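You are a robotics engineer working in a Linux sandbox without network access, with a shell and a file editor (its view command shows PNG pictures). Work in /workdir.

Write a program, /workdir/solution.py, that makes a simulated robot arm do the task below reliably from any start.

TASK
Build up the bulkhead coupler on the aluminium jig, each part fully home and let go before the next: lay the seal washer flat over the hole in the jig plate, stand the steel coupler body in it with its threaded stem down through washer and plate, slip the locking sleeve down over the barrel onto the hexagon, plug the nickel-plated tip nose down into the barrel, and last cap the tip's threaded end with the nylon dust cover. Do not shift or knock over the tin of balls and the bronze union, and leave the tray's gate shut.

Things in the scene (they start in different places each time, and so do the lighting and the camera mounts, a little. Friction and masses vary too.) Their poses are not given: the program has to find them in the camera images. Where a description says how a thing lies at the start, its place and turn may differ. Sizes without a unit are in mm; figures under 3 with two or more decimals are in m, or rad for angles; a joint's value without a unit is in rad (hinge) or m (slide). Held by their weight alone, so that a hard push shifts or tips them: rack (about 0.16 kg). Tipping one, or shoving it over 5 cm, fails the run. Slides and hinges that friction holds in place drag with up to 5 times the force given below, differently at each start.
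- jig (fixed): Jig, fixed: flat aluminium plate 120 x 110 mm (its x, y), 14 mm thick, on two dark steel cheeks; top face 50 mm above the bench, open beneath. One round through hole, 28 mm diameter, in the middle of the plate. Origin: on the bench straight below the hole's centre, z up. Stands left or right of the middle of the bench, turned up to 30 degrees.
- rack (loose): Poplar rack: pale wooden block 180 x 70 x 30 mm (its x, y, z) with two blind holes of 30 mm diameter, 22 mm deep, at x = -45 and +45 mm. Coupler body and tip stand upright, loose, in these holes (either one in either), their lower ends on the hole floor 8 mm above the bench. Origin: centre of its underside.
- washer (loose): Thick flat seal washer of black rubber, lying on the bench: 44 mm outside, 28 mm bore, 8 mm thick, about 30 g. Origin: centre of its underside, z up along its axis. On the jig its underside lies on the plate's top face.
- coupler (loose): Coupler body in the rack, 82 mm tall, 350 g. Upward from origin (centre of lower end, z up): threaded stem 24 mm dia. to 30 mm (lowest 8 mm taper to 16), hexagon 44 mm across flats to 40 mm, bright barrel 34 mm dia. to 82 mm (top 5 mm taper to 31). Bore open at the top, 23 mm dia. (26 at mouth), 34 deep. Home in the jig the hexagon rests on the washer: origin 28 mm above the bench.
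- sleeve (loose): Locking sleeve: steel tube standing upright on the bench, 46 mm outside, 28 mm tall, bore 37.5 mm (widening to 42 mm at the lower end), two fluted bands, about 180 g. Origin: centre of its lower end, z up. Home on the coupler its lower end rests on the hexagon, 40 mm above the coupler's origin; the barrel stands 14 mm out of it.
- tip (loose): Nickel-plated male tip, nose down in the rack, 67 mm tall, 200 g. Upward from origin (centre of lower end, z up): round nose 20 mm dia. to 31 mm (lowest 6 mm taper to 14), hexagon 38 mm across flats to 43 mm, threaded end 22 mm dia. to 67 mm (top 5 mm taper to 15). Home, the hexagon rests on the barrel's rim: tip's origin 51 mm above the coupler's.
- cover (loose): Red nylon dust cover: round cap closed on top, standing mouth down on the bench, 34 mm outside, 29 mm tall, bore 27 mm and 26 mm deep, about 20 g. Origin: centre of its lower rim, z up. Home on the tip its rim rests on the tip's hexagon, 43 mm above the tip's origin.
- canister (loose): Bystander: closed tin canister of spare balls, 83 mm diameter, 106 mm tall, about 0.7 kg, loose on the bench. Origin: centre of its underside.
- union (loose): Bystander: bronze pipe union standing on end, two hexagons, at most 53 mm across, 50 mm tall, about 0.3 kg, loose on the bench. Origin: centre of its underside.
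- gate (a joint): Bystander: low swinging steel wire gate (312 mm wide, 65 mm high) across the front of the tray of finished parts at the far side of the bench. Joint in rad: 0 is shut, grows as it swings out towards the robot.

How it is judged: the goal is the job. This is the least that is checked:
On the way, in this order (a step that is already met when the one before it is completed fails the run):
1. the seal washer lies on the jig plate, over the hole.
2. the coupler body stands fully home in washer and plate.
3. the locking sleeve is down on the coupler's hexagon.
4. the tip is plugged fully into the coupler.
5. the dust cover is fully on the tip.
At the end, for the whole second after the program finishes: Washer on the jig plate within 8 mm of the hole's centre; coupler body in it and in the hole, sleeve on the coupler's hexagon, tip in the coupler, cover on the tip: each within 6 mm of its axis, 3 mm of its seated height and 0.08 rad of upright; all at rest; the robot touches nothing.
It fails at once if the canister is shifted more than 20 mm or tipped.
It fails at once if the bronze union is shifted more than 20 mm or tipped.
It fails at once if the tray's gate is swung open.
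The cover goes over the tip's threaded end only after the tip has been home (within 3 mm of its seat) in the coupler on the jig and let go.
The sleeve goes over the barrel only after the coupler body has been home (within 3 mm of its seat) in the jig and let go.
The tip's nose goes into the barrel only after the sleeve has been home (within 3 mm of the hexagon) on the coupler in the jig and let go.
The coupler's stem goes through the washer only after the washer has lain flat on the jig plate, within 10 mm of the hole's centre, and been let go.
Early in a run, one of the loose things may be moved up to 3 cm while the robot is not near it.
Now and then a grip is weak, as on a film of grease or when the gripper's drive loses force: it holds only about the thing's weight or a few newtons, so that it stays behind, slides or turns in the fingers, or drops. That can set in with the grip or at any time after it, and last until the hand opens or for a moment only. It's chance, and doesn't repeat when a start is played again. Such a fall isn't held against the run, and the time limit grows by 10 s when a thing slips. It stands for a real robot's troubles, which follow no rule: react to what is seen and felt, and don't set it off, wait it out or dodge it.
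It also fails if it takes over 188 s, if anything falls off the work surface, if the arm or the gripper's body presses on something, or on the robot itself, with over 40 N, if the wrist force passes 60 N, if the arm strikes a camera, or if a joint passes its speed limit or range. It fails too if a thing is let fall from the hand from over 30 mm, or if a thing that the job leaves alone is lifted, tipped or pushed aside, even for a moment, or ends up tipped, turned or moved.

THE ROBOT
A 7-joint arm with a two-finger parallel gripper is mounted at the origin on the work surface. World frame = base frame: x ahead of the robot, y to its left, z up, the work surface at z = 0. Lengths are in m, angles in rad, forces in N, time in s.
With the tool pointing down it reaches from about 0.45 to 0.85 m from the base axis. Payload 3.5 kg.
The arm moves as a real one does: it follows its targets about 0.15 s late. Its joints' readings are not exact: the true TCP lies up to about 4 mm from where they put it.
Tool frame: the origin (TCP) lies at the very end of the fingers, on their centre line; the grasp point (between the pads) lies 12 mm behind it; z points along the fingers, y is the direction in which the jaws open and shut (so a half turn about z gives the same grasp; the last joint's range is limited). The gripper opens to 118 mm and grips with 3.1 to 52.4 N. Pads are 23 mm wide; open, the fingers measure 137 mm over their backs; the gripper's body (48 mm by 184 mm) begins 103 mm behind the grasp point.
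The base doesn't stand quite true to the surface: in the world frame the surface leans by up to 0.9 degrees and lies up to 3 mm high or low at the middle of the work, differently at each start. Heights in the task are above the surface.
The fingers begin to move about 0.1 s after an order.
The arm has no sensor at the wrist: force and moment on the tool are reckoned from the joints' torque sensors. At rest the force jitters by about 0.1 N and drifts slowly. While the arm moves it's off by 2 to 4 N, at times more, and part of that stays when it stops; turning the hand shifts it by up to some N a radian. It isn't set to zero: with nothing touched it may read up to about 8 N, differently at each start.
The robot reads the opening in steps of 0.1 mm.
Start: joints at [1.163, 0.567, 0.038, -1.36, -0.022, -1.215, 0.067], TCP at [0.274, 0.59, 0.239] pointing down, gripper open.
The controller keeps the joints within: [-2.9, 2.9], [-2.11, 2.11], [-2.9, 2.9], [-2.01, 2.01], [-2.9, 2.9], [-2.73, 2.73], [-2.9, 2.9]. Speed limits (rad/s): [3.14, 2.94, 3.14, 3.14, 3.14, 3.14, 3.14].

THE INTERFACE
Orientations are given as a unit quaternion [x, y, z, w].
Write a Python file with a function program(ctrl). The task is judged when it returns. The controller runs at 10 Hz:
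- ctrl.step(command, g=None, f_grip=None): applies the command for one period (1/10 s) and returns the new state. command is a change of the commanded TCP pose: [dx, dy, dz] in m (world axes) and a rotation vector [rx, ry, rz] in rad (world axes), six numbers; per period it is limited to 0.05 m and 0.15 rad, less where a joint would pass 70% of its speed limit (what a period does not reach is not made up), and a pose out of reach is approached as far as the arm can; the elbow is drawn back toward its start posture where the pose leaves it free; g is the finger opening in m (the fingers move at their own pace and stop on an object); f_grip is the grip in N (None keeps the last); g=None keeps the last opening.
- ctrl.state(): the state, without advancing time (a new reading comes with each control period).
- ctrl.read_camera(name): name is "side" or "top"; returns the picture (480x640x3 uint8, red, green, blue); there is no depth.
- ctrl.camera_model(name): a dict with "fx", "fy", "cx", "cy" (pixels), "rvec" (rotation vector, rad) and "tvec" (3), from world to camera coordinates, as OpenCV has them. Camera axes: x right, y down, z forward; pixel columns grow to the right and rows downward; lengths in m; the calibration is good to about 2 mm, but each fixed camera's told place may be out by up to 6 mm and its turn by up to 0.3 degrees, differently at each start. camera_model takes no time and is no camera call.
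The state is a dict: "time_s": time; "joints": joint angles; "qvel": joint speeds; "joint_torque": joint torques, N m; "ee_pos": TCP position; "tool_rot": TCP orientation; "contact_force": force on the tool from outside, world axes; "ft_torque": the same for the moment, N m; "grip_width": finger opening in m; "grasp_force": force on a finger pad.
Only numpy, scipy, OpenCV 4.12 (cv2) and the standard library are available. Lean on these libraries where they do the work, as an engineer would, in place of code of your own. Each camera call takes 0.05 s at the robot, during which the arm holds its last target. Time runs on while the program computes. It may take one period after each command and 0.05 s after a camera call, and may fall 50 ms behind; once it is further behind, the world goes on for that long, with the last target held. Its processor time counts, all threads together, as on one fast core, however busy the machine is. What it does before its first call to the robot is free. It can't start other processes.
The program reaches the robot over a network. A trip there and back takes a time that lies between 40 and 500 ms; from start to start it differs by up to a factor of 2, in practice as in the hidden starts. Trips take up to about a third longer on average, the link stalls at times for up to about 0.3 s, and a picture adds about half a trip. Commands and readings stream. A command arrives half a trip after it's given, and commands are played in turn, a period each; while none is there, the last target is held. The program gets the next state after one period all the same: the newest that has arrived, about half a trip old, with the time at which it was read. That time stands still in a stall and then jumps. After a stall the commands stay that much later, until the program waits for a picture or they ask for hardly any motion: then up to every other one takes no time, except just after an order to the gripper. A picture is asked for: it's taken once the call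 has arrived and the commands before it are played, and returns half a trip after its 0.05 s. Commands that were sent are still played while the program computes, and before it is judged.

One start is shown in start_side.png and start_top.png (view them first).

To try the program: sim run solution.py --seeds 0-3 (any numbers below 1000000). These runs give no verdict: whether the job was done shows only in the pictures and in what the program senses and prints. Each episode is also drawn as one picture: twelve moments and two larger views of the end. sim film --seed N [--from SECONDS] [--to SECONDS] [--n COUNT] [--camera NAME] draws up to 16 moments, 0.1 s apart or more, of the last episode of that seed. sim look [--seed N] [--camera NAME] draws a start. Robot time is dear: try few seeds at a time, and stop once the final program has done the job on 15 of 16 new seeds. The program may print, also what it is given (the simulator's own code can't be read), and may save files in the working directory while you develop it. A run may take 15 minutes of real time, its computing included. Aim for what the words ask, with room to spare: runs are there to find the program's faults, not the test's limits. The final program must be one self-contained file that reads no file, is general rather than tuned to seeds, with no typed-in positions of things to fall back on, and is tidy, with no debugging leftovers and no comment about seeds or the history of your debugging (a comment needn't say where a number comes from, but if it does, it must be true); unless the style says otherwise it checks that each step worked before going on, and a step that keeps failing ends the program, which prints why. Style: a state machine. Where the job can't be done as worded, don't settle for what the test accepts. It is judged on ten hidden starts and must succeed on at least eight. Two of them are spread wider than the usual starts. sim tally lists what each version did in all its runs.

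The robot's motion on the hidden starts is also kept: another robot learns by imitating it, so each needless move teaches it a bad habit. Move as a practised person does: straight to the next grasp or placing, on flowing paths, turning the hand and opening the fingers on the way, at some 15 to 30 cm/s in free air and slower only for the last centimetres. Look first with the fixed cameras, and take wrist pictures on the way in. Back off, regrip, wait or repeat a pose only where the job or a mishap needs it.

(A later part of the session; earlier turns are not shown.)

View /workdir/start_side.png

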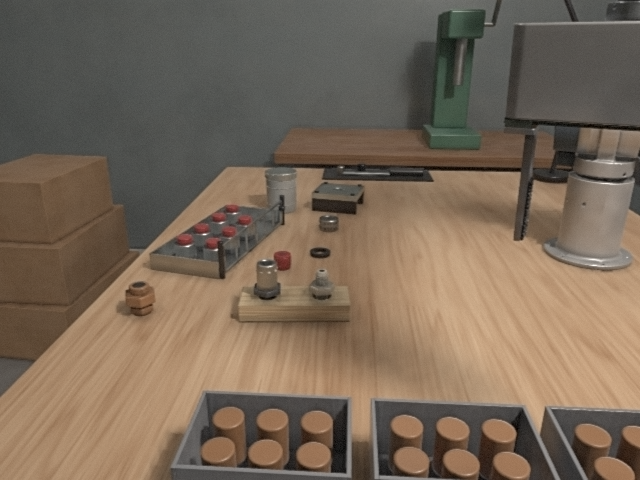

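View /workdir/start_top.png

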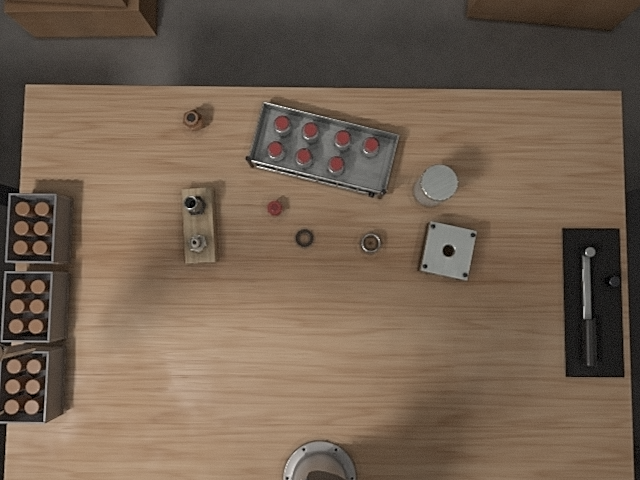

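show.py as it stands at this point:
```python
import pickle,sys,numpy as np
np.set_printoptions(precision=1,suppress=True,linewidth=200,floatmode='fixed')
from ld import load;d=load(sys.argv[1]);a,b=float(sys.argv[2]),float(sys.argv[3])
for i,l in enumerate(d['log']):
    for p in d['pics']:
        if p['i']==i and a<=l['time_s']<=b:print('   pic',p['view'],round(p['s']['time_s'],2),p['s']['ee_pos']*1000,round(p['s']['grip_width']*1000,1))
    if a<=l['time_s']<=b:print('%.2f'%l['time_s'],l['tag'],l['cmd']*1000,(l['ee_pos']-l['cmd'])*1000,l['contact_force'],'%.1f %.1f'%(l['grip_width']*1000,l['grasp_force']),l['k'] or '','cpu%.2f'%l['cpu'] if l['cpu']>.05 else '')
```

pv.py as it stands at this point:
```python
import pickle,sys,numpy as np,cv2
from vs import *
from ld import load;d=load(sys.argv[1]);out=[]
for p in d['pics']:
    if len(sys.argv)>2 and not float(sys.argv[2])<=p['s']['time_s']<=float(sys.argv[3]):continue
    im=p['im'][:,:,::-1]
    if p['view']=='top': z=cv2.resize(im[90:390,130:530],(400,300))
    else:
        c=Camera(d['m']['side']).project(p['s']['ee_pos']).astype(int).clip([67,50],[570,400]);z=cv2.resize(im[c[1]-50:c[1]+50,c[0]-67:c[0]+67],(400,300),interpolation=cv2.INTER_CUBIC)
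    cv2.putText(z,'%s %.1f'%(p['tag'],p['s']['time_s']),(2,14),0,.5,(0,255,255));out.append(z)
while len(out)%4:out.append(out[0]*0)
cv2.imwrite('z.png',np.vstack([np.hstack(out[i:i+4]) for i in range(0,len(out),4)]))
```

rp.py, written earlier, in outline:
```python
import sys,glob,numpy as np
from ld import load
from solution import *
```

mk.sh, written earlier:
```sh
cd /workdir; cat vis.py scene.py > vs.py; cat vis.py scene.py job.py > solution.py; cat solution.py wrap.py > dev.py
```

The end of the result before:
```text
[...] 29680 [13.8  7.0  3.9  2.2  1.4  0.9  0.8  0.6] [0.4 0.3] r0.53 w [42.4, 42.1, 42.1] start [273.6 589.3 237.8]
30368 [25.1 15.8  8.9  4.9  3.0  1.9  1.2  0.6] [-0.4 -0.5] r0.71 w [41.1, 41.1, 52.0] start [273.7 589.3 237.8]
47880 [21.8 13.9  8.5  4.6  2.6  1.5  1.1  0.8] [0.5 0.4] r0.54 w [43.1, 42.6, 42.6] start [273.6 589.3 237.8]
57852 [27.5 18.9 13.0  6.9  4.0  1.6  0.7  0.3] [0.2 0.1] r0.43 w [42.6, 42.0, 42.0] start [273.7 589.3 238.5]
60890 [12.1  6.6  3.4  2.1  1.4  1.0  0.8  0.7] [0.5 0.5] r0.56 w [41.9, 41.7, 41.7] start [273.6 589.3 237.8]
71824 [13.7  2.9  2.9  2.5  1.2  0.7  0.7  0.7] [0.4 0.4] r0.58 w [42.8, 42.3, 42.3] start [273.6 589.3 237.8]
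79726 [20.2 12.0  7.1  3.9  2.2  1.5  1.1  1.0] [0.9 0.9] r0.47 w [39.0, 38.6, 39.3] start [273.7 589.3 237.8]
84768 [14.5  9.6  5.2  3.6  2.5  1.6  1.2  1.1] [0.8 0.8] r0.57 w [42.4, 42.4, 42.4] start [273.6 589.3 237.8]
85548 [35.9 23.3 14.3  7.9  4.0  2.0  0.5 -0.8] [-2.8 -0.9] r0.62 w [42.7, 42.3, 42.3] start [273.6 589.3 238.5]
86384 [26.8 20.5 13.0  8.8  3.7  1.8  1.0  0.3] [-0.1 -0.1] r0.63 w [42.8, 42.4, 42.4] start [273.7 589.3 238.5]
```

```bash
cd /workdir; python3 show.py 60890 28 30.2; python3 pv.py 60890 28 34
```

View /workdir/z.png

```text
28.07 approach:tip [462.7 223.9  61.3] [0.7 1.9 4.6] [-0.1  5.8  2.9] 52.0 0.0  
28.17 approach:tip [462.7 223.9  61.3] [0.6 1.1 2.6] [-0.8  5.4  3.8] 52.0 0.0  
28.27 approach:tip [462.7 223.9  61.3] [0.6 0.7 1.6] [-0.7  5.1  3.7] 52.0 0.0  
28.37 approach:tip [462.7 223.9  61.3] [0.5 0.5 1.1] [-0.9  5.1  3.5] 52.0 0.0  
28.47 approach:tip [462.7 223.9  61.3] [0.4 0.3 1.0] [-1.2  4.9  3.3] 52.0 0.0  
28.57 grasp:tip [462.7 223.9  61.3] [0.4 0.3 0.9] [-1.2  5.0  3.6] 52.0 0.0 {'g': np.float64(0.011999999999999999), 'f_grip': 10.0} 
   pic top 28.78 [462.9 224.1  62.1] 37.6
   pic side 28.97 [463.0 224.1  62.0] 21.4
29.06 carry:tip [462.7 223.9  65.0] [ 0.3  0.2 -3.0] [-1.7  4.6  3.7] 21.2 22.0 {'g': np.float64(0.011999999999999999), 'f_grip': 22.0} cpu0.08
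29.16 carry:tip [462.7 223.9  75.3] [  0.3   0.2 -13.3] [-1.4  4.7  3.9] 21.3 15.0  
29.27 carry:tip [462.7 223.9  86.8] [ -1.0  -0.0 -24.2] [0.3 4.7 0.5] 21.3 15.0  
29.37 carry:tip [462.7 223.9  98.3] [ -4.7  -0.6 -28.9] [-0.5  4.4 -1.5] 20.8 14.9  
29.46 carry:tip [462.4 220.3 106.4] [ -2.2   3.0 -24.7] [-0.2  6.2  0.1] 14.0 0.0  
29.57 search:tip [462.4 220.3 110.0] [ -0.2   2.7 -14.3] [0.4 4.9 1.1] 12.2 0.0 {'g': np.float64(0.052), 'f_grip': None} 
29.66 search:tip [462.4 220.8 118.7] [  0.1   0.7 -14.5] [0.4 4.5 0.2] 12.9 0.0  
29.75 search:tip [462.2 229.9 124.4] [  0.1  -9.2 -14.7] [0.0 5.1 0.8] 28.2 0.0  
29.87 search:tip [462.0 248.0 126.7] [  0.3 -25.7  -9.1] [0.2 3.6 0.5] 48.8 0.0  
29.96 search:tip [461.6 273.6 126.9] [  1.3 -44.2  -3.5] [-0.2  3.1  2.1] 51.5 0.0  
30.06 search:tip [461.1 302.3 126.5] [  3.1 -58.5   2.7] [-0.6  3.2  1.7] 52.0 0.0  
30.16 search:tip [460.7 327.8 126.7] [  4.5 -62.3   5.7] [-0.7  4.1  0.7] 52.0 0.0
```

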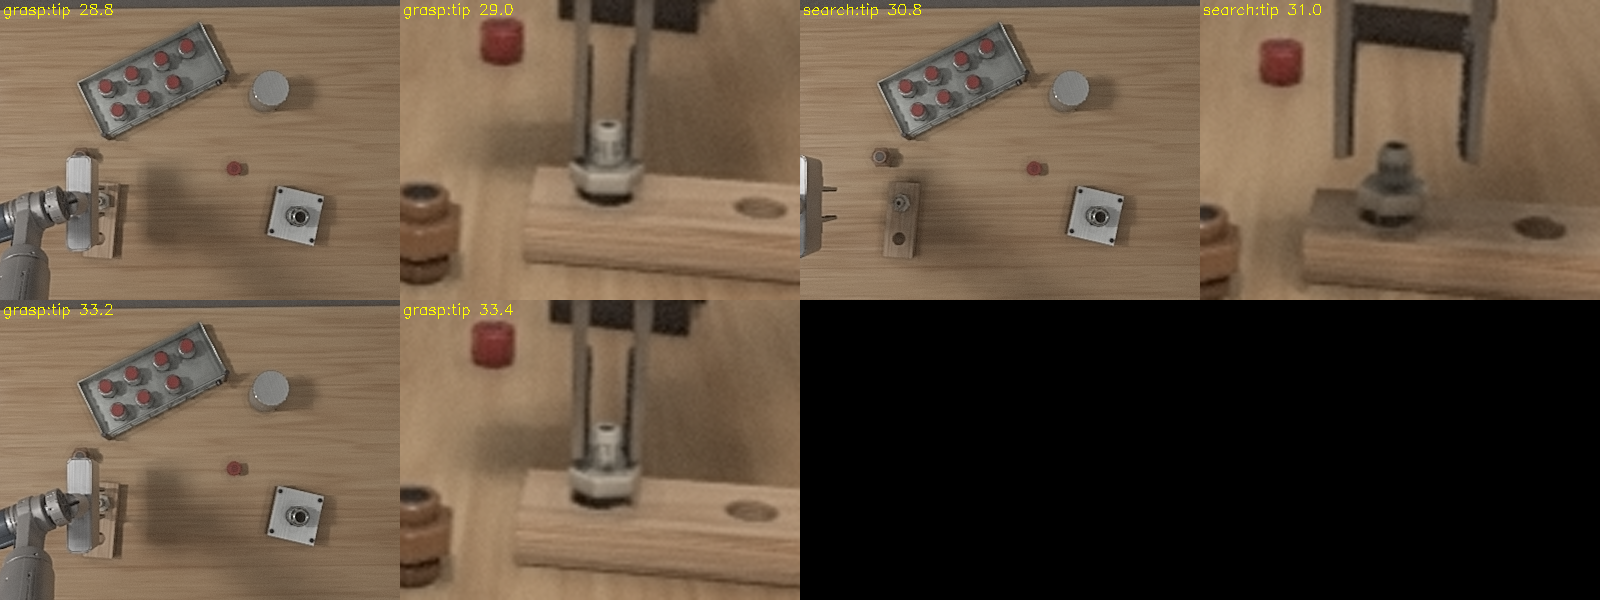

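```bash
cd /workdir; cat job.py | sed -n '/^# -* the job/,$p'; sed -n '/def track/,$p' scene.py; sim tally
```

```text
# ---------------------------------------------------------------- the job

@dataclass(frozen=True)
class Part:
    name: str
    width: float      # where it is gripped
    grip: float       # height of the TCP above its origin
    height: float
    radius: float
    seat: float       # height of its origin above the bench when home
    mouth: float      # the same when it first meets the stack
    press: float      # how far past the seat the hand may go to feel it


PARTS = [Part(name, *np.array(sizes) * MM) for name, *sizes in (
    ("washer", 44, 3.8, 8, 22, 50, 50, 0),
    ("coupler", 34, 51, 82, 26, 28, 58, 5),
    ("sleeve", 46, 8, 28, 23, 68, 110, 5),
    ("tip", 22, 49.5, 67, 22, 79, 110, 4),
    ("cover", 34, 8, 29, 17, 122, 146, 5),
)]
SEATING_GRIP, CLOSING_GRIP, CARRYING_GRIP = 7.0, 10.0, 22.0
MOST_TRIES = 5


class State(Enum):
    SURVEY = auto()
    INSPECT = auto()
    APPROACH = auto()
    GRASP = auto()
    CARRY = auto()
    INSERT = auto()
    RELEASE = auto()
    REGRIP = auto()
    UNJAM = auto()
    SEARCH = auto()
    WITHDRAW = auto()
    DONE = auto()
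    FAILED = auto()


class Job:
    """The state machine: one method for each state, which returns the next state."""

    def __init__(self, ctrl):
        self.ctrl = ctrl
        self.scene = Scene({view: ctrl.camera_model(view) for view in ("top", "side")})
        self.cal = self.scene.cal
        self.arm = None
        self.index = 0
        self.tries = Counter()
        self.home_yaw = np.pi / 2
        self.clear = None       # height to which the hand must rise straight before it moves across
        self.held = None        # the TCP relative to the held part's origin, in the tool's axes
        self.source = None      # the TCP's place when the part was gripped
        self.top = self.side = None     # the last pictures
        self.felt_home = False
        self.jams = 0
        self.reason = ""

    def run(self):
        state = State.SURVEY
        while state not in (State.DONE, State.FAILED):
            state = getattr(self, state.name.lower())()
        print("Assembly finished." if state is State.DONE else f"Stopped: {self.reason}.")

    @property
    def part(self):
        return PARTS[self.index]

    def fail(self, reason):
        self.reason = reason
        return State.FAILED

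    def retry(self, trouble, state):
        """Count a mishap with the present part, and go on with `state` unless there were too many."""
        self.tries[self.index] += 1
        print(f"{self.arm.state['time_s']:.1f} s: {self.part.name} {trouble}")
        return state if self.tries[self.index] <= MOST_TRIES else self.fail(f"the {self.part.name} {trouble} again")

    def next_part(self):
        self.scene.put(self.part.name, self.on_stack(self.part.seat), self.part.seat)
        self.index += 1
        return State.APPROACH if self.index < len(PARTS) else State.WITHDRAW

    def on_stack(self, height):
        return self.scene.position("jig") + self.cal.normal * height

    def tcp_for(self, height):
        """Where the TCP must be for the held part's origin to be on the stack's axis at this height."""
        return self.on_stack(height) + orientation([*np.cross(UP, self.cal.normal)[:2], self.home_yaw]).apply(self.held)

    def holding(self):
        return self.arm.state["grip_width"] > self.part.width - 5 * MM

    def grip_is_weak(self):
        return self.arm.state["grasp_force"] < 0.6 * SEATING_GRIP

    def choose_grasp(self, tcp):
        """Yaw and opening with room around the part, and the jaws as nearly along x as that allows."""
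        cloud = self.scene.obstacles(but=self.part.name)
        cloud = cloud[np.linalg.norm(cloud[:, :2] - tcp[:2], axis=1) < 0.15]
        by_fingers, by_body = cloud[:, 2] > tcp[2] - 8 * MM, cloud[:, 2] > tcp[2] + 0.09
        options = []
        for swing in np.radians(np.arange(-170, 171, 10)):
            for play in (30 * MM, 18 * MM):
                yaw, opening = self.home_yaw + swing, self.part.width + play
                to_fingers, to_body = gaps(cloud, tcp[:2], yaw, opening)
                room = min(np.min(to_fingers[by_fingers], initial=0.016), np.min(to_body[by_body], initial=0.016))
                cost = (0.016 - room) * 200 + abs(swing) - play * 60 + 100 * (not has_turn_to_spare(tcp, yaw))
                options.append((cost, yaw, opening))
        return min(options)[1:]

    def travel(self, goal, yaw, opening=None, carrying=False, end_speed=0.0):
        """Rise clear if need be, and arc over whatever is in the way to goal. Returns False if the grip fails.

        With an end speed, the hand arrives from straight above and is still sinking."""
        arm, part = self.arm, self.part
        cloud = self.scene.obstacles(but=part.name if carrying else None)
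        load = (part.radius, part.grip) if carrying else (-1, 0)
        span = part.width if carrying else max(arm.opening, opening or 0)
        u = np.linspace(0, 1, 61)
        across = bezier(u, 0, 0 if self.clear else 1 / 3, 1 if end_speed else 2 / 3, 1)
        xy = arm.pos[:2] + across[:, None] * (goal - arm.pos)[:2]
        angles = arm.angles + bezier(u, 0, 0, 1, 1)[:, None] * (np.r_[np.cross(UP, self.cal.normal)[:2], yaw] - arm.angles)
        # The margins shrink towards both ends, where the hand is slow and close to things on purpose.
        room = (np.minimum(across, 1 - across) * np.linalg.norm(xy[-1] - xy[0]) / 0.04).clip(max=1)
        floor = np.array([skim_height(cloud, xy[i], angles[i, 2], opening if opening and i > 40 else span,
                                      0.006 + 0.02 * room[i], load) + 0.008 + 0.02 * room[i] for i in range(0, 61, 3)])
        low, high = max(arm.pos[2], self.clear or floor[0]), max(goal[2], floor[-1])
        first, second = (grid.reshape(-1, 1) for grid in np.meshgrid(
            np.arange(0.02 if self.clear else -0.08, 0.36, 0.01), np.arange(0.02 if end_speed else -0.08, 0.36, 0.01)))
        arcs = bezier(u, low, low + first, high + second, high)
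        costs = np.hypot(np.diff(arcs), np.linalg.norm(np.diff(xy, axis=0), axis=1)).sum(1) \
            + 50 * (floor - arcs[:, ::3]).max(1).clip(0)
        rise, sink = (np.arange(0, height, 2 * MM) for height in (low - arm.pos[2] - MM, high - goal[2] - MM))
        path = np.r_[arm.pos + np.outer(rise, UP), np.c_[xy, arcs[costs.argmin()]], goal + np.outer(sink[::-1], UP)]
        limits = np.minimum(CRUISE, 0.07 + 4 * np.linalg.norm(path - goal, axis=1)) if end_speed else np.full(len(path), CRUISE)
        limits[:len(rise)] = 0.12 if carrying else 0.2

        def each(index):
            if opening and index > len(rise) + 5 and arm.opening != opening:
                arm.grip(opening)
            near_source = np.linalg.norm((arm.pos - path[0])[:2]) < 0.03
            return carrying and (not self.holding() or near_source and self.grip_is_weak())

        self.clear = None
        return arm.follow(path, limits, np.pad(angles, ((len(rise), len(sink)), (0, 0)), "edge"), end_speed, each)

    def viewpoint(self, target, slack):
        """TCP position left of a target from which the wrist leaves the top camera's view of it free."""
        eye, cloud = self.cal.cameras["top"].eye, self.scene.obstacles()
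        stop = target + UP * 0.05
        for _ in range(2):
            sight = [target[1] + (eye - target)[1] * (stop[2] + rise) / eye[2] for rise in (0.12, 0.34)]
            stop[1] = max(sight[0] + 0.05, sight[1] + 0.06) + slack
            stop[2] = max(stop[2], skim_height(cloud, stop[:2], self.home_yaw, self.arm.opening, 0.025) + 0.03)
        return stop

    def look_from_top(self, waiting):
        """Update the calibration and the places of the waiting parts and the bystanders. Returns those seen."""
        self.top = self.arm.picture("top")
        self.scene.sight_hand("top", self.top, self.arm.state)
        old = {n: self.scene.position(n) for n in self.scene.things}
        seen = {name for name in [part.name for part in waiting] + ["canister", "union"] if self.scene.track(self.top, name)}
        for n in seen:
            if np.linalg.norm(old[n] - self.scene.position(n)) > (0.008 if n in ('union', 'canister') else 0.002): print("  moved", n, round(self.arm.state["time_s"], 1), ((self.scene.position(n) - old[n]) * 1000).round(1))
        if "coupler" in seen and "tip" in seen:
            self.scene.place_rack()
        return seen

    def look_from_side(self):
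        self.side = self.arm.picture("side")
        self.scene.sight_hand("side", self.side, self.arm.state)
        self.cal.solve()

    def look_from(self, stop):
        """Go to a viewpoint and use both cameras there. Returns the names of the things seen."""
        self.travel(stop, self.home_yaw)
        self.arm.wait(lambda: np.linalg.norm(self.arm.lag()) < 8 * MM, 0.6)
        seen = self.look_from_top(PARTS[self.index:])
        self.look_from_side()
        return seen

    def washer_offset(self):
        """How far the last top picture shows the washer from the hole; zero if the arm hides the jig."""
        if self.scene.match_top("jig", self.top).score < 0.8 * self.scene.things["jig"].score:
            return 0.0
        match = self.scene.match("top", self.top, self.scene.solid("washer"), 7)
        if match.score < 0.4:
            return np.inf
        self.scene.things["washer"].pixel += match.shift
        print("  washer at", ((self.scene.position("washer") - self.on_stack(PARTS[0].seat)) * 1000).round(1))
        return np.linalg.norm(self.scene.position("washer") - self.on_stack(PARTS[0].seat))

    def let_go(self):
        """Start opening the fingers around the part, which they must then leave straight upwards."""
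        self.arm.grip(self.part.width + 18 * MM)
        self.arm.step()
        self.clear = self.arm.pos[2] + self.part.height - self.part.grip + 0.012

    def wait_until_open(self):
        self.arm.wait(lambda: self.arm.state["grip_width"] > self.arm.opening - 8 * MM, 1.0)

    # ---- states

    def survey(self):
        missing = self.scene.survey(self.ctrl.read_camera("top"), self.ctrl.read_camera("side"))
        self.arm = Arm(self.ctrl)
        if missing:
            return self.fail(f"the {missing} is not to be seen")
        if not all(has_turn_to_spare(self.scene.position(name), self.home_yaw) for name in ["jig"] + [p.name for p in PARTS]):
            self.home_yaw = -np.pi / 2
        return State.INSPECT

    def inspect(self):
        """Stop just short of the first part, where both cameras see the hand and the part is still in view."""
        self.arm.grip(self.part.width + 30 * MM)
        if self.part.name in self.look_from(self.viewpoint(self.scene.position(self.part.name), 0.012)):
            return State.APPROACH
        return self.retry("is out of sight", State.SEARCH)

    def approach(self):
        arm, part, axis = self.arm, self.part, self.cal.normal
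        tcp = self.scene.position(part.name) + axis * part.grip
        yaw, opening = self.choose_grasp(tcp)
        self.travel(tcp + axis * (part.height - part.grip + 12 * MM), yaw, opening, end_speed=0.07)
        if arm.lower(tcp, axis, 0.07, creep=2 * MM if part.name in ("washer", "tip") else None):
            early = (arm.state["ee_pos"] - tcp) @ axis
            print("  touch in approach", early)
            arm.step(arm.pos + axis * 2 * MM)
            if early > 3 * MM:
                self.clear = arm.pos[2] + part.height
                return self.retry("is not where it was seen", State.SEARCH)
        return State.GRASP

    def grasp(self):
        """Close the fingers, using that time for pictures, and check the grip."""
        arm, part = self.arm, self.part
        arm.grip(part.width - 10 * MM, CLOSING_GRIP)
        arm.step()
        self.look_from_top(PARTS[self.index + 1:])
        self.look_from_side()
        if part.name == "coupler" and self.washer_offset() > 4.5 * MM:
            self.let_go()
            self.wait_until_open()
            self.index = 0
            return self.retry("is not over the hole", State.APPROACH if self.washer_offset() < np.inf else State.SEARCH)
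        arm.wait(lambda: not self.grip_is_weak() or not self.holding(), 0.5)
        self.source = arm.pos
        if abs(arm.state["grip_width"] - part.width) > 2.8 * MM:
            self.let_go()
            self.wait_until_open()
            return self.retry("was not gripped squarely", State.SEARCH)
        if self.grip_is_weak():
            return self.retry("is gripped too weakly", State.REGRIP)
        # The jaws centre the part along y; its place along the pads and its height are as they were met.
        self.held = arm.rot.inv().apply(arm.state["ee_pos"] - self.scene.position(part.name)) * [1, 0, 1]
        print("  held", (self.held * 1000).round(1), "jaw off", round(arm.rot.inv().apply(arm.state["ee_pos"] - self.scene.position(part.name))[1] * 1000, 1), "yaw", round(np.degrees(arm.yaw)), round(arm.state["grip_width"], 4))
        self.jams = 0
        return State.CARRY

    def carry(self):
        arm, part = self.arm, self.part
        arm.grip(force=CARRYING_GRIP)
        self.clear = arm.pos[2] + (0.04 if part.name in BORES else 0.025)
        if self.travel(self.tcp_for(part.mouth + 0.02), self.home_yaw, carrying=True, end_speed=0.07):
            return State.INSERT
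        if self.holding():
            return self.retry("is slipping", State.REGRIP)
        return self.retry("slipped from the fingers", State.SEARCH)

    def insert(self):
        """Lower the part with a grip so light that it slides in the fingers rather than being forced."""
        arm, part, axis = self.arm, self.part, self.cal.normal
        home, press = self.tcp_for(part.seat), 0 if self.jams else part.press
        arm.grip(force=SEATING_GRIP)
        felt = arm.lower(home - axis * press, axis, 0.07, creep=press + 2 * MM, abort=lambda: not self.holding(),
                         mouth=press + part.mouth - part.seat if part.mouth > part.seat else None)
        short = (arm.state["ee_pos"] - home) @ axis
        print(part.name, "felt", felt, ((arm.state["ee_pos"] - home) * 1000).round(1))
        if not self.holding():
            return self.retry("slipped from the fingers", State.SEARCH)
        if felt and short > 17 * MM:
            return self.retry("is caught on the rim", State.UNJAM)
        self.felt_home = short < 4.5 * MM and (felt or part.name == "washer" and not self.grip_is_weak())
        return State.RELEASE

    def release(self):
        """Open the fingers, using that time for pictures. The part must have been felt or be seen to be home."""
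        part, before = self.part, self.side
        self.let_go()
        self.look_from_top(PARTS[self.index + 1:])
        self.look_from_side()
        self.wait_until_open()
        hiders = [self.scene.solid(name) for name in ["jig", "canister"] + [p.name for p in PARTS[:self.index]]]
        if self.felt_home or self.scene.looks_seated(self.side, before, part.name, self.on_stack(part.seat), hiders):
            return self.next_part()
        return self.retry("does not look home", State.SEARCH)

    def regrip(self):
        """Set the part back down where it was taken from, open the fingers and grip it anew."""
        arm, axis = self.arm, self.cal.normal
        arm.wait(lambda: np.linalg.norm(arm.lag()) < 5 * MM, 0.4)
        if self.holding():
            arm.shift(self.source + axis * ((arm.pos - self.source) @ axis), 0.1)
            arm.lower(self.source, axis, 0.04, creep=2 * MM, abort=lambda: not self.holding())
        if not self.holding():
            return State.SEARCH
        self.let_go()
        self.wait_until_open()
        arm.lower(self.source, axis, 0.05)
        return State.GRASP

    def unjam(self):
        """Lift the part off the rim and aim to one side and then the other, along the pads."""
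        arm, part = self.arm, self.part
        self.held[2] = -((arm.state["ee_pos"] - self.on_stack(part.mouth)) @ self.cal.normal)
        self.jams += 1
        self.held[0] += 4.5 * MM * self.jams * (-1) ** self.jams
        arm.shift(arm.pos + UP * 0.01, 0.06)
        arm.shift(self.tcp_for(part.mouth + 0.01), 0.06)
        return State.INSERT

    def search(self):
        arm, part = self.arm, self.part
        arm.grip(part.width + 30 * MM)
        self.clear = self.clear or arm.pos[2] + 0.01
        seen = self.look_from(self.viewpoint(arm.state["ee_pos"] * [1, 1, 0], 0.12) + UP * 0.08)
        if part.name in seen or self.scene.track(self.top, part.name, 0.15):
            return State.APPROACH
        return self.fail("lost")

    def withdraw(self):
        self.arm.shift(self.arm.pos + UP * 0.06, 0.2)
        return State.DONE


def program(ctrl):
    Job(ctrl).run()
    def track(self, top, name, reach=0.04):
        """Look for a thing near its last place. Returns whether it was seen."""
        old = self.things[name]
        mark = self.position(name) + UP * MARK[name]
        view = TopView(top, self.cal.cameras["top"], mark, reach + 0.06)
        pixel, likeness = view.peak(view.likeness(name), view.distance(mark) < reach)
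        if likeness < 0.7 * old.likeness:
            return False
        self.things[name] = new = Thing(name, pixel, old.base, old.likeness)
        self.refine(name, top)
        seen = new.score > 0.75 * old.score
        if not seen or np.linalg.norm(new.pixel - old.pixel) < (0.3 if name in BORES else 1.2):
            self.things[name] = old
        new.score = old.score
        return seen

    def looks_seated(self, side, before, name, origin, hiders):
        """Whether a side picture shows the thing at origin rather than stuck higher up."""
        scores = [self.match("side", side, self.solid(name, origin + UP * lift * MM), 1.2, hiders, before).score
                  for lift in (0, 14, 22, 30, 40)]
        print("  seated?", np.round(scores, 2))
        return scores[0] > max(0.17, max(scores[1:]) - 0.02)

    def put(self, name, origin, base):
        """Note that a thing now stands with its origin at this point, `base` above the bench."""
        thing = self.things[name]
        thing.pixel, thing.base = self.cal.cameras["top"].project(origin + self.cal.normal * MARK[name]), base

    def obstacles(self, but=None):
        """Points on the tops of all things but one."""
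        clouds = [self.tray]
        for name in [*self.things, "rack"]:
            if name != but:
                solid = self.solid(name)
                clouds += [np.c_[p.rim[::2] * share, np.full(len(p.rim[::2]), p.z1)] @ solid.rot.T + solid.pos
                           for p in solid.prisms if not p.hole for share in (1, 0.5)]
        return np.concatenate(clouds)
version 1, probe0.py: 12 runs, on seeds 0-11; peak wrist force 0 N, highest fall 0 mm, largest shift of a thing to be left alone 0 mm
version 2, probe1.py: 1 runs, on seeds 0; peak wrist force 30 N, highest fall 0 mm, largest shift of a thing to be left alone 0 mm
version 3, probe2.py: 1 runs, on seeds 6; peak wrist force 1 N, highest fall 0 mm, largest shift of a thing to be left alone 0 mm
version 4, dev.py: 2 runs, on seeds 0-1; peak wrist force 60 N, highest fall 0 mm, largest shift of a thing to be left alone 0 mm
version 5, dev.py: 2 runs, on seeds 0-1; peak wrist force 22 N, highest fall 0 mm, largest shift of a thing to be left alone 2 mm
version 6, dev.py: 8 runs, on seeds 2-9; peak wrist force 60 N, highest fall 0 mm, largest shift of a thing to be left alone 4 mm
version 7, dev.py: 8 runs, on seeds 3,5,7,10-14; peak wrist force 55 N, highest fall 2 mm, largest shift of a thing to be left alone 6 mm
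The program as it stands hasn't run.
```

```bash
cd /workdir; cat > t15.py <<'E'
from rp import *
def moved(d,S,name):
    tops=[p['im'] for p in d['pics'] if p['view']=='top'];cam=S.cal.cameras['top']
    c=cam.project(S.position(name)+UP*MARK[name]).round().astype(int);h=9 if name=='union' else 20
    T=tops[0][c[1]-h:c[1]+h+1,c[0]-h:c[0]+h+1];o=[]
    for im in tops[-4:]:
        r=cv2.matchTemplate(im[c[1]-h-5:c[1]+h+6,c[0]-h-5:c[0]+h+6],T,cv2.TM_CCOEFF_NORMED);r=cv2.resize(r,None,fx=10,fy=10,interpolation=cv2.INTER_CUBIC)
        _,m,_,at=cv2.minMaxLoc(r);o.append((m,np.hypot(*(np.array(at)-54.5))*.23))
    return round(max(o)[1],1)
if __name__=='__main__':
  for f in sorted(glob.glob('data/r_*')):
    d=load(f);L=d['log'];S=Scene(d['m']);S.survey(d['pics'][0]['im'],d['pics'][1]['im']);s=f[7:12]+' union %.1f can %.1f'%(moved(d,S,'union'),moved(d,S,'canister'))
    for part in('coupler','tip'):
        I=[k for k,l in enumerate(L) if l['tag']=='carry:'+part]
        if not I:continue
        p0=L[I[0]]['ee_pos'];rad=unit(p0*[1,1,0]);tan=np.cross(UP,rad)
        E=np.array([l['ee_pos']-p0 for l in L[I[0]:I[0]+8]])*1e3;E=E[(E[:,2]<26)][1:]
        s+='  %s r%.2f '%(part[:3],np.hypot(*p0[:2]))+' '.join('%.0f:(%.1f,%.1f)'%(e[2],e@rad,e@tan) for e in E if e[2]>1)
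    print(s)
E
python3 t15.py
```

```text
01820 union 0.2 can 0.2  cou r0.68 5:(-4.1,-0.9) 17:(-4.2,-1.2)  tip r0.59 3:(0.7,0.2) 10:(-2.7,-0.1) 22:(-3.1,-0.6)
09411 union 0.2 can 0.2  cou r0.62 2:(0.9,0.1) 10:(-2.0,-0.1) 20:(-3.7,-0.0)  tip r0.54 5:(-4.6,0.0) 15:(-4.3,0.1)
17048 union 0.2 can 0.2  cou r0.54 1:(0.5,-0.1) 8:(-1.2,-0.4) 18:(-3.7,-0.4)  tip r0.59 2:(0.8,0.3) 8:(-1.9,0.2) 19:(-3.2,-0.3)
19712 union 0.2 can 0.2  cou r0.67 6:(-3.7,-0.9) 16:(-4.1,-1.0)  tip r0.58 8:(-5.4,-0.5) 21:(-3.4,-0.7)
24542 union 0.2 can 0.2  cou r0.47 6:(-4.6,1.0) 20:(-3.1,-0.2)  tip r0.56 1:(0.5,0.0) 4:(1.4,-0.3) 11:(-2.1,-0.5) 22:(-2.1,-0.5)
29680 union 0.2 can 0.2  cou r0.51 6:(-4.8,-0.8) 19:(-4.2,-0.6)  tip r0.59 5:(-4.3,-0.4) 17:(-3.5,-0.2)
30368 union 0.2 can 0.2  cou r0.62 5:(-3.9,-0.0) 17:(-4.3,0.3)  tip r0.53 5:(-4.5,0.7) 16:(-3.9,1.5)
47880 union 0.4 can 0.2  cou r0.55 3:(-3.7,0.0) 13:(-5.0,0.4)  tip r0.46 4:(-4.4,0.2) 16:(-3.9,-0.0) 25:(-1.6,1.5)
57852 union 0.2 can 0.2  cou r0.61 2:(1.1,-0.1) 8:(0.6,-0.2) 16:(-2.3,-0.4)  tip r0.68 2:(1.0,-0.3) 8:(-1.3,-0.1) 18:(-3.4,-0.3)
60890 union 0.2 can 0.2  cou r0.44 7:(-4.7,0.1) 20:(-3.0,-0.6)  tip r0.51 7:(-4.9,1.4) 20:(-2.9,0.4)
71824 union 0.2 can 0.2  cou r0.68 15:(-4.2,-0.1) 23:(-1.6,0.0)  tip r0.63 17:(-3.3,-0.1) 25:(-1.2,0.0)
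79726 union 0.2 can 0.2
84768 union 0.2 can 0.2  cou r0.52 5:(-1.7,-0.6) 15:(-3.5,-0.1)  tip r0.61 2:(0.7,-0.1) 7:(-0.4,-0.1) 17:(-3.1,-0.3)
85548 union 0.2 can 0.2  cou r0.47 5:(-4.7,0.2) 17:(-4.5,-0.1)  tip r0.54 3:(-3.7,-0.0) 12:(-4.9,0.5)
86384 union 0.2 can 0.2  cou r0.59 2:(0.9,-0.2) 8:(0.2,-0.3) 17:(-3.4,-0.4)  tip r0.50 2:(0.7,-0.5) 6:(-1.4,0.0) 17:(-3.4,-0.4)
```

```bash
cd /workdir; python3 - <<'E'
s=open('job.py').read()
def rep(a,b):
    global s
    assert a in s,a
    s=s.replace(a,b)
rep('''    press: float      # how far past the seat the hand may go to feel it
''','''    press: float      # how far past the seat the hand may go to feel it
    force: float      # grip while it is carried
''')
rep('''PARTS = [Part(name, *np.array(sizes) * MM) for name, *sizes in (
    ("washer", 44, 3.8, 8, 22, 50, 50, 0),
    ("coupler", 34, 51, 82, 26, 28, 58, 5),
    ("sleeve", 46, 8, 28, 23, 68, 110, 5),
    ("tip", 22, 49.5, 67, 22, 79, 110, 4),
    ("cover", 34, 8, 29, 17, 122, 146, 5),
)]
SEATING_GRIP, CLOSING_GRIP, CARRYING_GRIP = 7.0, 10.0, 22.0
''','''PARTS = [Part(name, *np.array(sizes) * MM, force) for name, *sizes, force in (
    ("washer", 44, 2.5, 8, 22, 50, 50, 0, 6.0),     # a hard grip would wedge the fingers onto its edge
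    ("coupler", 34, 51, 82, 26, 28, 58, 5, 25.0),
    ("sleeve", 46, 8, 28, 23, 68, 110, 5, 20.0),
    ("tip", 22, 49.5, 67, 22, 79, 110, 4.5, 22.0),
    ("cover", 34, 8, 29, 17, 122, 146, 5, 12.0),
)]
LIGHT_GRIP = 7.0      # for closing on a part and for seating it
''')
rep("< 0.6 * SEATING_GRIP","< 0.6 * LIGHT_GRIP")
rep("part.width - 10 * MM, CLOSING_GRIP)","part.width - 10 * MM, min(part.force, LIGHT_GRIP))")
rep("arm.grip(force=CARRYING_GRIP)","arm.grip(force=part.force)")
rep("arm.grip(force=SEATING_GRIP)","arm.grip(force=min(part.force, LIGHT_GRIP))")
rep('''creep=2 * MM if part.name in ("washer", "tip") else None)''','''creep={"washer": 7 * MM, "tip": MM}.get(part.name))''')
rep('''        limits = np.minimum(CRUISE, 0.07''','''        if carrying and part.name in BORES:
            # The arm sways towards its base as it starts to rise, which would drag the rack.
            sway = 3.2 * MM * np.sin(np.pi * (rise / 0.036).clip(max=1) ** 0.7)
            path[:len(rise)] += np.outer(sway, unit(arm.pos * [1, 1, 0]))
        limits = np.minimum(CRUISE, 0.07''')
rep('''        return State.APPROACH if self.index < len(PARTS) else State.WITHDRAW
''','''        if self.index == len(PARTS):
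            return State.WITHDRAW
        return State.APPROACH if self.part.name in self.seen_lately else State.INSPECT
''')
rep('''        if "coupler" in seen and "tip" in seen:''','''        self.seen_lately |= seen
        if "coupler" in seen and "tip" in seen:''')
rep('''        self.felt_home = False
''','''        self.seen_lately = set()        # things seen since the first part was picked up
        self.felt_home = False
''')
rep('''        self.jams = 0
        return State.CARRY''','''        self.jams = 0
        if self.index == 0:
            self.seen_lately.clear()
        return State.CARRY''')
rep("Stop just short of the first part,","Stop just short of the part,")
rep('''        self.arm.grip(self.part.width + 30 * MM)
        if self.part.name in self.look_from(self.viewpoint(self.scene.position(self.part.name), 0.012)):''','''        stop = self.viewpoint(self.scene.position(self.part.name), 0.012)
        if self.part.name in self.look_from(stop):''')
rep("        self.travel(stop, self.home_yaw)\n","        self.travel(stop, self.home_yaw, self.part.width + 30 * MM)\n")
rep("self.home_yaw, self.arm.opening, 0.025)","self.home_yaw, self.part.width + 30 * MM, 0.025)")
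open('job.py','w').write(s)
s=open('scene.py').read()
rep("        if likeness < 0.7 * old.likeness:\n","        if likeness < (0.9 if name == \"union\" else 0.7) * old.likeness:\n")
open('scene.py','w').write(s)
E
cat > run.sh <<'E'
cd /workdir; sh mk.sh; sim run ${2:-dev.py} --seeds $1 2>&1 | grep -v drawn > last.txt; cat last.txt >> all.txt
python3 - <<'P'
import re
t=open('/workdir/last.txt').read()
for b in re.split(r'(?m)^(?=seed )',t):
    if not b.strip():continue
    L=[l.strip() for l in b.split('\n')];g=lambda p:re.findall(p,b)
    print(L[0][:110].split(', 0.')[0],'| log',*g(r'log (\d+)'),'| F',*g(r"wrist_N': ([\d.]+)"),'| js',*g(r"speed': ([\d.]+)"))
    print('    seat',' '.join(f"{n[:3]}{f[0]}{v.split()[-1]}" for n,f,v in g(r'(\w+) felt (\w+) \[(.*?) *\]')),'| wh',*[v.split()[-1] for v in g(r'held \[(.*?) *\]')[:1]],'| yaw',*g(r'yaw (-?\d+)'),'| wa',*g(r'washer at (.*)'))
    for l in L[2:]:
        if l and not re.match(r'printed|log|held|\w+ felt|washer at|\d+ run|Assembly',l):print('    ',l)
P
E
sh run.sh 3,11,12,15-19; python3 t15.py | tail -0; sim tally | tail -2
```

```text
seed 3: ran (43.0 s | log 79726 | F 19.79 | js 0.3
    seat wasF1. couT-1.2 sleT-1. tipT-1.7 covT0.4 | wh -3.7 | yaw 90 90 90 90 90 90 | wa [-1.2  0.6 -0. ]
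     35.2 s: cover is slipping
seed 11: ran (48.23 s | log 30368 | F 13.97 | js 0.29
    seat wasF1.2 couT-0.2 sleT-0.9 tipT-1.1 covT-0.5 | wh -2.3 | yaw 50 90 90 90 90 90 | wa [-0.  -1.6  0. ]
     moved washer 4.1 [  6.  -21.    0.1]
     39.3 s: cover is slipping
seed 12: ran (42.84 s | log 17048 | F 15.44 | js 0.36
    seat wasF1.1 couT0.8 sleT-2.2 tipT-0.8 covT-2.1 | wh -3.7 | yaw 90 90 90 90 90 | wa [1.3 0.1 0. ]
     moved sleeve 3.3 [20.3  8.8 -0. ]
seed 15: ran (43.83 s | log 95624 | F 16.14 | js 0.51
    seat wasT0.7 couT-0.4 sleT1.5 tipT-0.1 covT0. | wh -2.7 | yaw 90 90 90 90 90 | wa [-0.9  0.8  0. ]
     moved washer 3.7 [-12.  -23.9  -0.3]
     moved union 9.9 [-2.2  8.9  0.1]
     moved union 35.0 [-4.9 11.4  0.1]
seed 16: ran (49.43 s | log 37480 | F 14.86 | js 0.35
    seat wasF0.8 couT0.4 sleT-0.4 tipT-0.4 covT-0.7 | wh -2.1 | yaw 30 90 90 90 90 | wa [ 1.2  2.6 -0. ]
seed 17: ran (45.44 s | log 39444 | F 14.27 | js 0.26
    seat wasF0.4 couT-0.9 sleT-1.4 tipT-2.1 covT-1.4 | wh -2.3 | yaw 90 90 90 90 90 | wa [ 1.2 -1.6 -0. ]
     moved sleeve 9.4 [14.9 15.9  0.2]
seed 18: ran (40.98 s | log 83329 | F 13.82 | js 0.45
    seat wasF0.5 couT1. sleT-0.6 tipT-0.4 covT-1.1 | wh -2.6 | yaw 90 90 90 90 90 | wa [1.2 1.6 0. ]
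     moved cover 3.6 [14.5 -0.9  0.2]
     moved cover 8.8 [3.8 0.3 0. ]
     moved cover 12.4 [-4.1  0.3 -0.1]
seed 19: ran (41.03 s | log 57668 | F 13.58 | js 0.53
    seat wasF0.7 couT-1.8 sleT-2.8 tipT-0.9 covT-0.8 | wh -1.9 | yaw -120 -90 -90 -90 -90 | wa [2.  1.5 0. ]
     moved sleeve 4.2 [-28.5   0.8  -0.1]
     moved union 9.0 [ 0.1 -8.1 -0.1]
version 8, dev.py: 8 runs, on seeds 3,11-12,15-19; peak wrist force 20 N, highest fall 0 mm, largest shift of a thing to be left alone 1 mm
The program as it stands hasn't run.
Exception ignored on flushing sys.stdout:
BrokenPipeError: [Errno 32] Broken pipe
```

```bash
cd /workdir; python3 show.py 79726 34.5 38.2 | cut -c1-130; echo; python3 show.py 30368 38.6 39.8| cut -c1-130; cat > ends.py <<'E'
from rp import *
out=[]
for n in sys.argv[1:]:
    d=load(n);S=Scene(d['m']);S.survey(d['pics'][0]['im'],d['pics'][1]['im']);cam=S.cal.cameras['side'];p=[p for p in d['pics'] if p['view']=='side'][-1]
    J=S.position('jig');c=cam.project(J+UP*.095);K=330/np.linalg.norm(cam.project(J)-cam.project(J+UP*.15));o=c-np.array([120,190])/K
    z=cv2.warpAffine(p['im'][:,:,::-1],np.array([[K,0,-K*o[0]],[0,K,-K*o[1]]]),(240,380),flags=cv2.INTER_CUBIC);cv2.putText(z,n,(2,14),0,.5,(0,255,255));out.append(z)
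while len(out)%8:out.append(out[0]*0)
cv2.imwrite('z.png',np.vstack([np.hstack(out[i:i+8]) for i in range(0,len(out),8)]))
E
python3 ends.py $(grep -oP 'log \K\d+' last.txt)
```

View /workdir/z.png

```text
34.57 grasp:cover [481.7 -85.6   6.3] [0.3 0.3 7.9] [ 1.5  0.7 -0.3] 64.1 0.0 {'g': np.float64(0.024), 'f_grip': 7.0} 
   pic top 34.73 [481.5 -85.3   7.4] 53.0
   pic side 34.9 [481.9 -85.3   7.1] 33.8
35.00 carry:cover [481.7 -85.6  10.0] [ 0.3  0.2 -2.8] [1.7 0.7 0.3] 33.7 12.0 {'g': np.float64(0.024), 'f_grip': 12.0} cpu0.07
35.09 carry:cover [481.7 -85.6  20.1] [  0.3   0.2 -13.0] [ 1.5  0.6 -0.1] 33.7 12.0  
35.19 carry:cover [481.7 -85.6  31.9] [ -0.3   0.1 -23.8] [ 2.1  0.4 -1.3] 33.9 3.3  
35.30 regrip:cover [481.7 -85.6  31.9] [ -3.8   1.1 -16.0] [ 0.5  0.3 -0.8] 33.2 12.0  
35.40 regrip:cover [481.7 -85.6  31.9] [-3.3  0.9 -5.4] [0.3 0.6 0.7] 33.2 12.0  
35.50 regrip:cover [481.7 -85.6  31.9] [-0.8  0.6 -0.1] [ 0.0 -0.1  0.6] 33.2 12.0  
35.60 regrip:cover [481.5 -85.6  31.9] [-0.4  0.7  0.4] [0.2 0.1 0.1] 33.2 12.0  
35.70 regrip:cover [481.5 -85.6  27.9] [-0.2  0.6  4.6] [0.4 0.0 0.4] 33.2 12.0  
35.78 regrip:cover [481.6 -85.6  23.9] [-0.1  0.6  8.6] [0.4 0.1 0.4] 33.2 12.0  
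35.89 regrip:cover [481.6 -85.6  19.9] [-0.7 -0.2 12.1] [0.4 0.3 0.9] 33.2 12.0  
35.98 regrip:cover [481.6 -85.6  15.9] [ 0.3 -0.5 12.7] [0.5 0.3 0.7] 33.2 12.0  
36.08 regrip:cover [481.7 -85.6  11.9] [ 1.0 -0.1 11.8] [0.7 0.4 0.3] 33.2 12.0  
36.19 regrip:cover [481.7 -85.6   8.9] [ 1.7 -0.0  9.9] [0.0 0.6 0.2] 33.2 12.0  
36.30 regrip:cover [481.7 -85.6   7.4] [ 2.4 -0.1  7.2] [-0.2  0.6  0.6] 33.2 12.0  
36.40 regrip:cover [481.7 -85.6   6.3] [ 2.9 -0.1  5.3] [0.2 0.7 0.6] 33.2 12.0  
36.48 regrip:cover [481.7 -85.6   6.3] [ 2.3 -0.1  3.6] [-0.6  3.1 21.6] 33.2 12.0  
36.60 regrip:cover [481.7 -85.6  10.9] [ 2.4 -0.2 -1.7] [-2.1  2.9 19.5] 33.2 12.0  
36.69 regrip:cover [481.7 -85.6  10.9] [ 2.4 -0.3 -1.8] [-1.4  3.7 19.8] 33.2 12.0 {'g': np.float64(0.052000000000000005), 'f_grip
36.80 regrip:cover [481.7 -85.6  10.9] [ 2.3 -0.3 -1.8] [1.9 0.8 1.9] 33.6 0.6  
36.88 regrip:cover [481.7 -85.6  10.9] [ 2.2 -0.3 -1.8] [0.2 0.8 0.9] 45.4 0.0  
37.00 regrip:cover [481.7 -85.6   6.3] [ 1.4 -0.2  3.0] [0.1 0.8 0.3] 51.4 0.0  
37.10 grasp:cover [481.7 -85.6   6.3] [ 0.6 -0.0  3.4] [1.2 1.2 0.6] 52.0 0.0 {'g': np.float64(0.024), 'f_grip': 7.0} 
   pic top 37.28 [481.5 -85.0   9.4] 39.3
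   pic side 37.44 [481.9 -85.1   9.1] 33.3
37.55 carry:cover [481.7 -85.6   9.9] [ 0.2  0.5 -0.9] [ 0.3  1.6 13.4] 33.2 12.0 {'g': np.float64(0.024), 'f_grip': 12.0} cpu0.05
37.64 carry:cover [481.7 -85.6  20.0] [  0.2   0.4 -11.0] [ 1.4  3.3 11.5] 33.2 12.0  
37.74 carry:cover [481.7 -85.6  31.7] [ -0.1   0.2 -22.2] [ 2.0  0.7 -0.1] 33.2 12.0  
37.85 carry:cover [481.9 -86.3  48.8] [ -4.2   1.9 -32.4] [ 1.1  0.4 -0.7] 33.2 12.0  
37.95 carry:cover [482.8 -89.6  72.6] [ -5.2   5.0 -43.3] [-0.2  1.5 -1.2] 33.2 12.0  
38.05 carry:cover [484.9 -97.7  99.7] [ -5.8  12.3 -53.8] [-0.2  0.3 -0.5] 33.2 12.0  
38.15 carry:cover [ 488.3 -110.8  124.7] [ -8.3  22.7 -57.9] [ 0.9 -0.3 -1.0] 33.2 12.0  

38.66 approach:cover [497.6 -94.2   7.4] [ 0.3  0.2 17.3] [-1.1  1.1 -1.1] 64.1 0.0  
38.76 grasp:cover [497.6 -94.2   7.4] [ 0.2 -0.0 10.1] [-1.4  1.3 -0.7] 64.1 0.0 {'g': np.float64(0.024), 'f_grip': 7.0} 
   pic top 38.98 [497.1 -94.8   8.5] 49.7
   pic side 39.15 [497.7 -94.3   8.3] 33.3
39.27 carry:cover [497.6 -94.2  11.1] [ 0.3  0.1 -2.8] [-1.8  1.7 -0.2] 33.8 1.2 {'g': np.float64(0.024), 'f_grip': 12.0} cpu0.07
39.38 regrip:cover [497.5 -94.1  11.1] [ 0.4  0.2 -2.9] [-1.6  1.8 -0.0] 33.8 0.9  
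39.43 regrip:cover [497.6 -94.1   9.0] [ 0.4  0.2 -0.8] [-1.8  1.9 -0.2] 33.8 0.9  
39.57 regrip:cover [497.6 -94.2   7.8] [0.2 0.2 0.7] [-2.0  1.8 -0.2] 33.8 0.9  
39.67 regrip:cover [497.6 -94.2   7.4] [-0.0  0.3  1.4] [-1.6  1.8 -0.3] 33.8 0.9  
39.77 regrip:cover [497.6 -94.2   7.4] [-0.0  0.5  1.4] [-2.0  1.8 -0.4] 33.8 0.9
```

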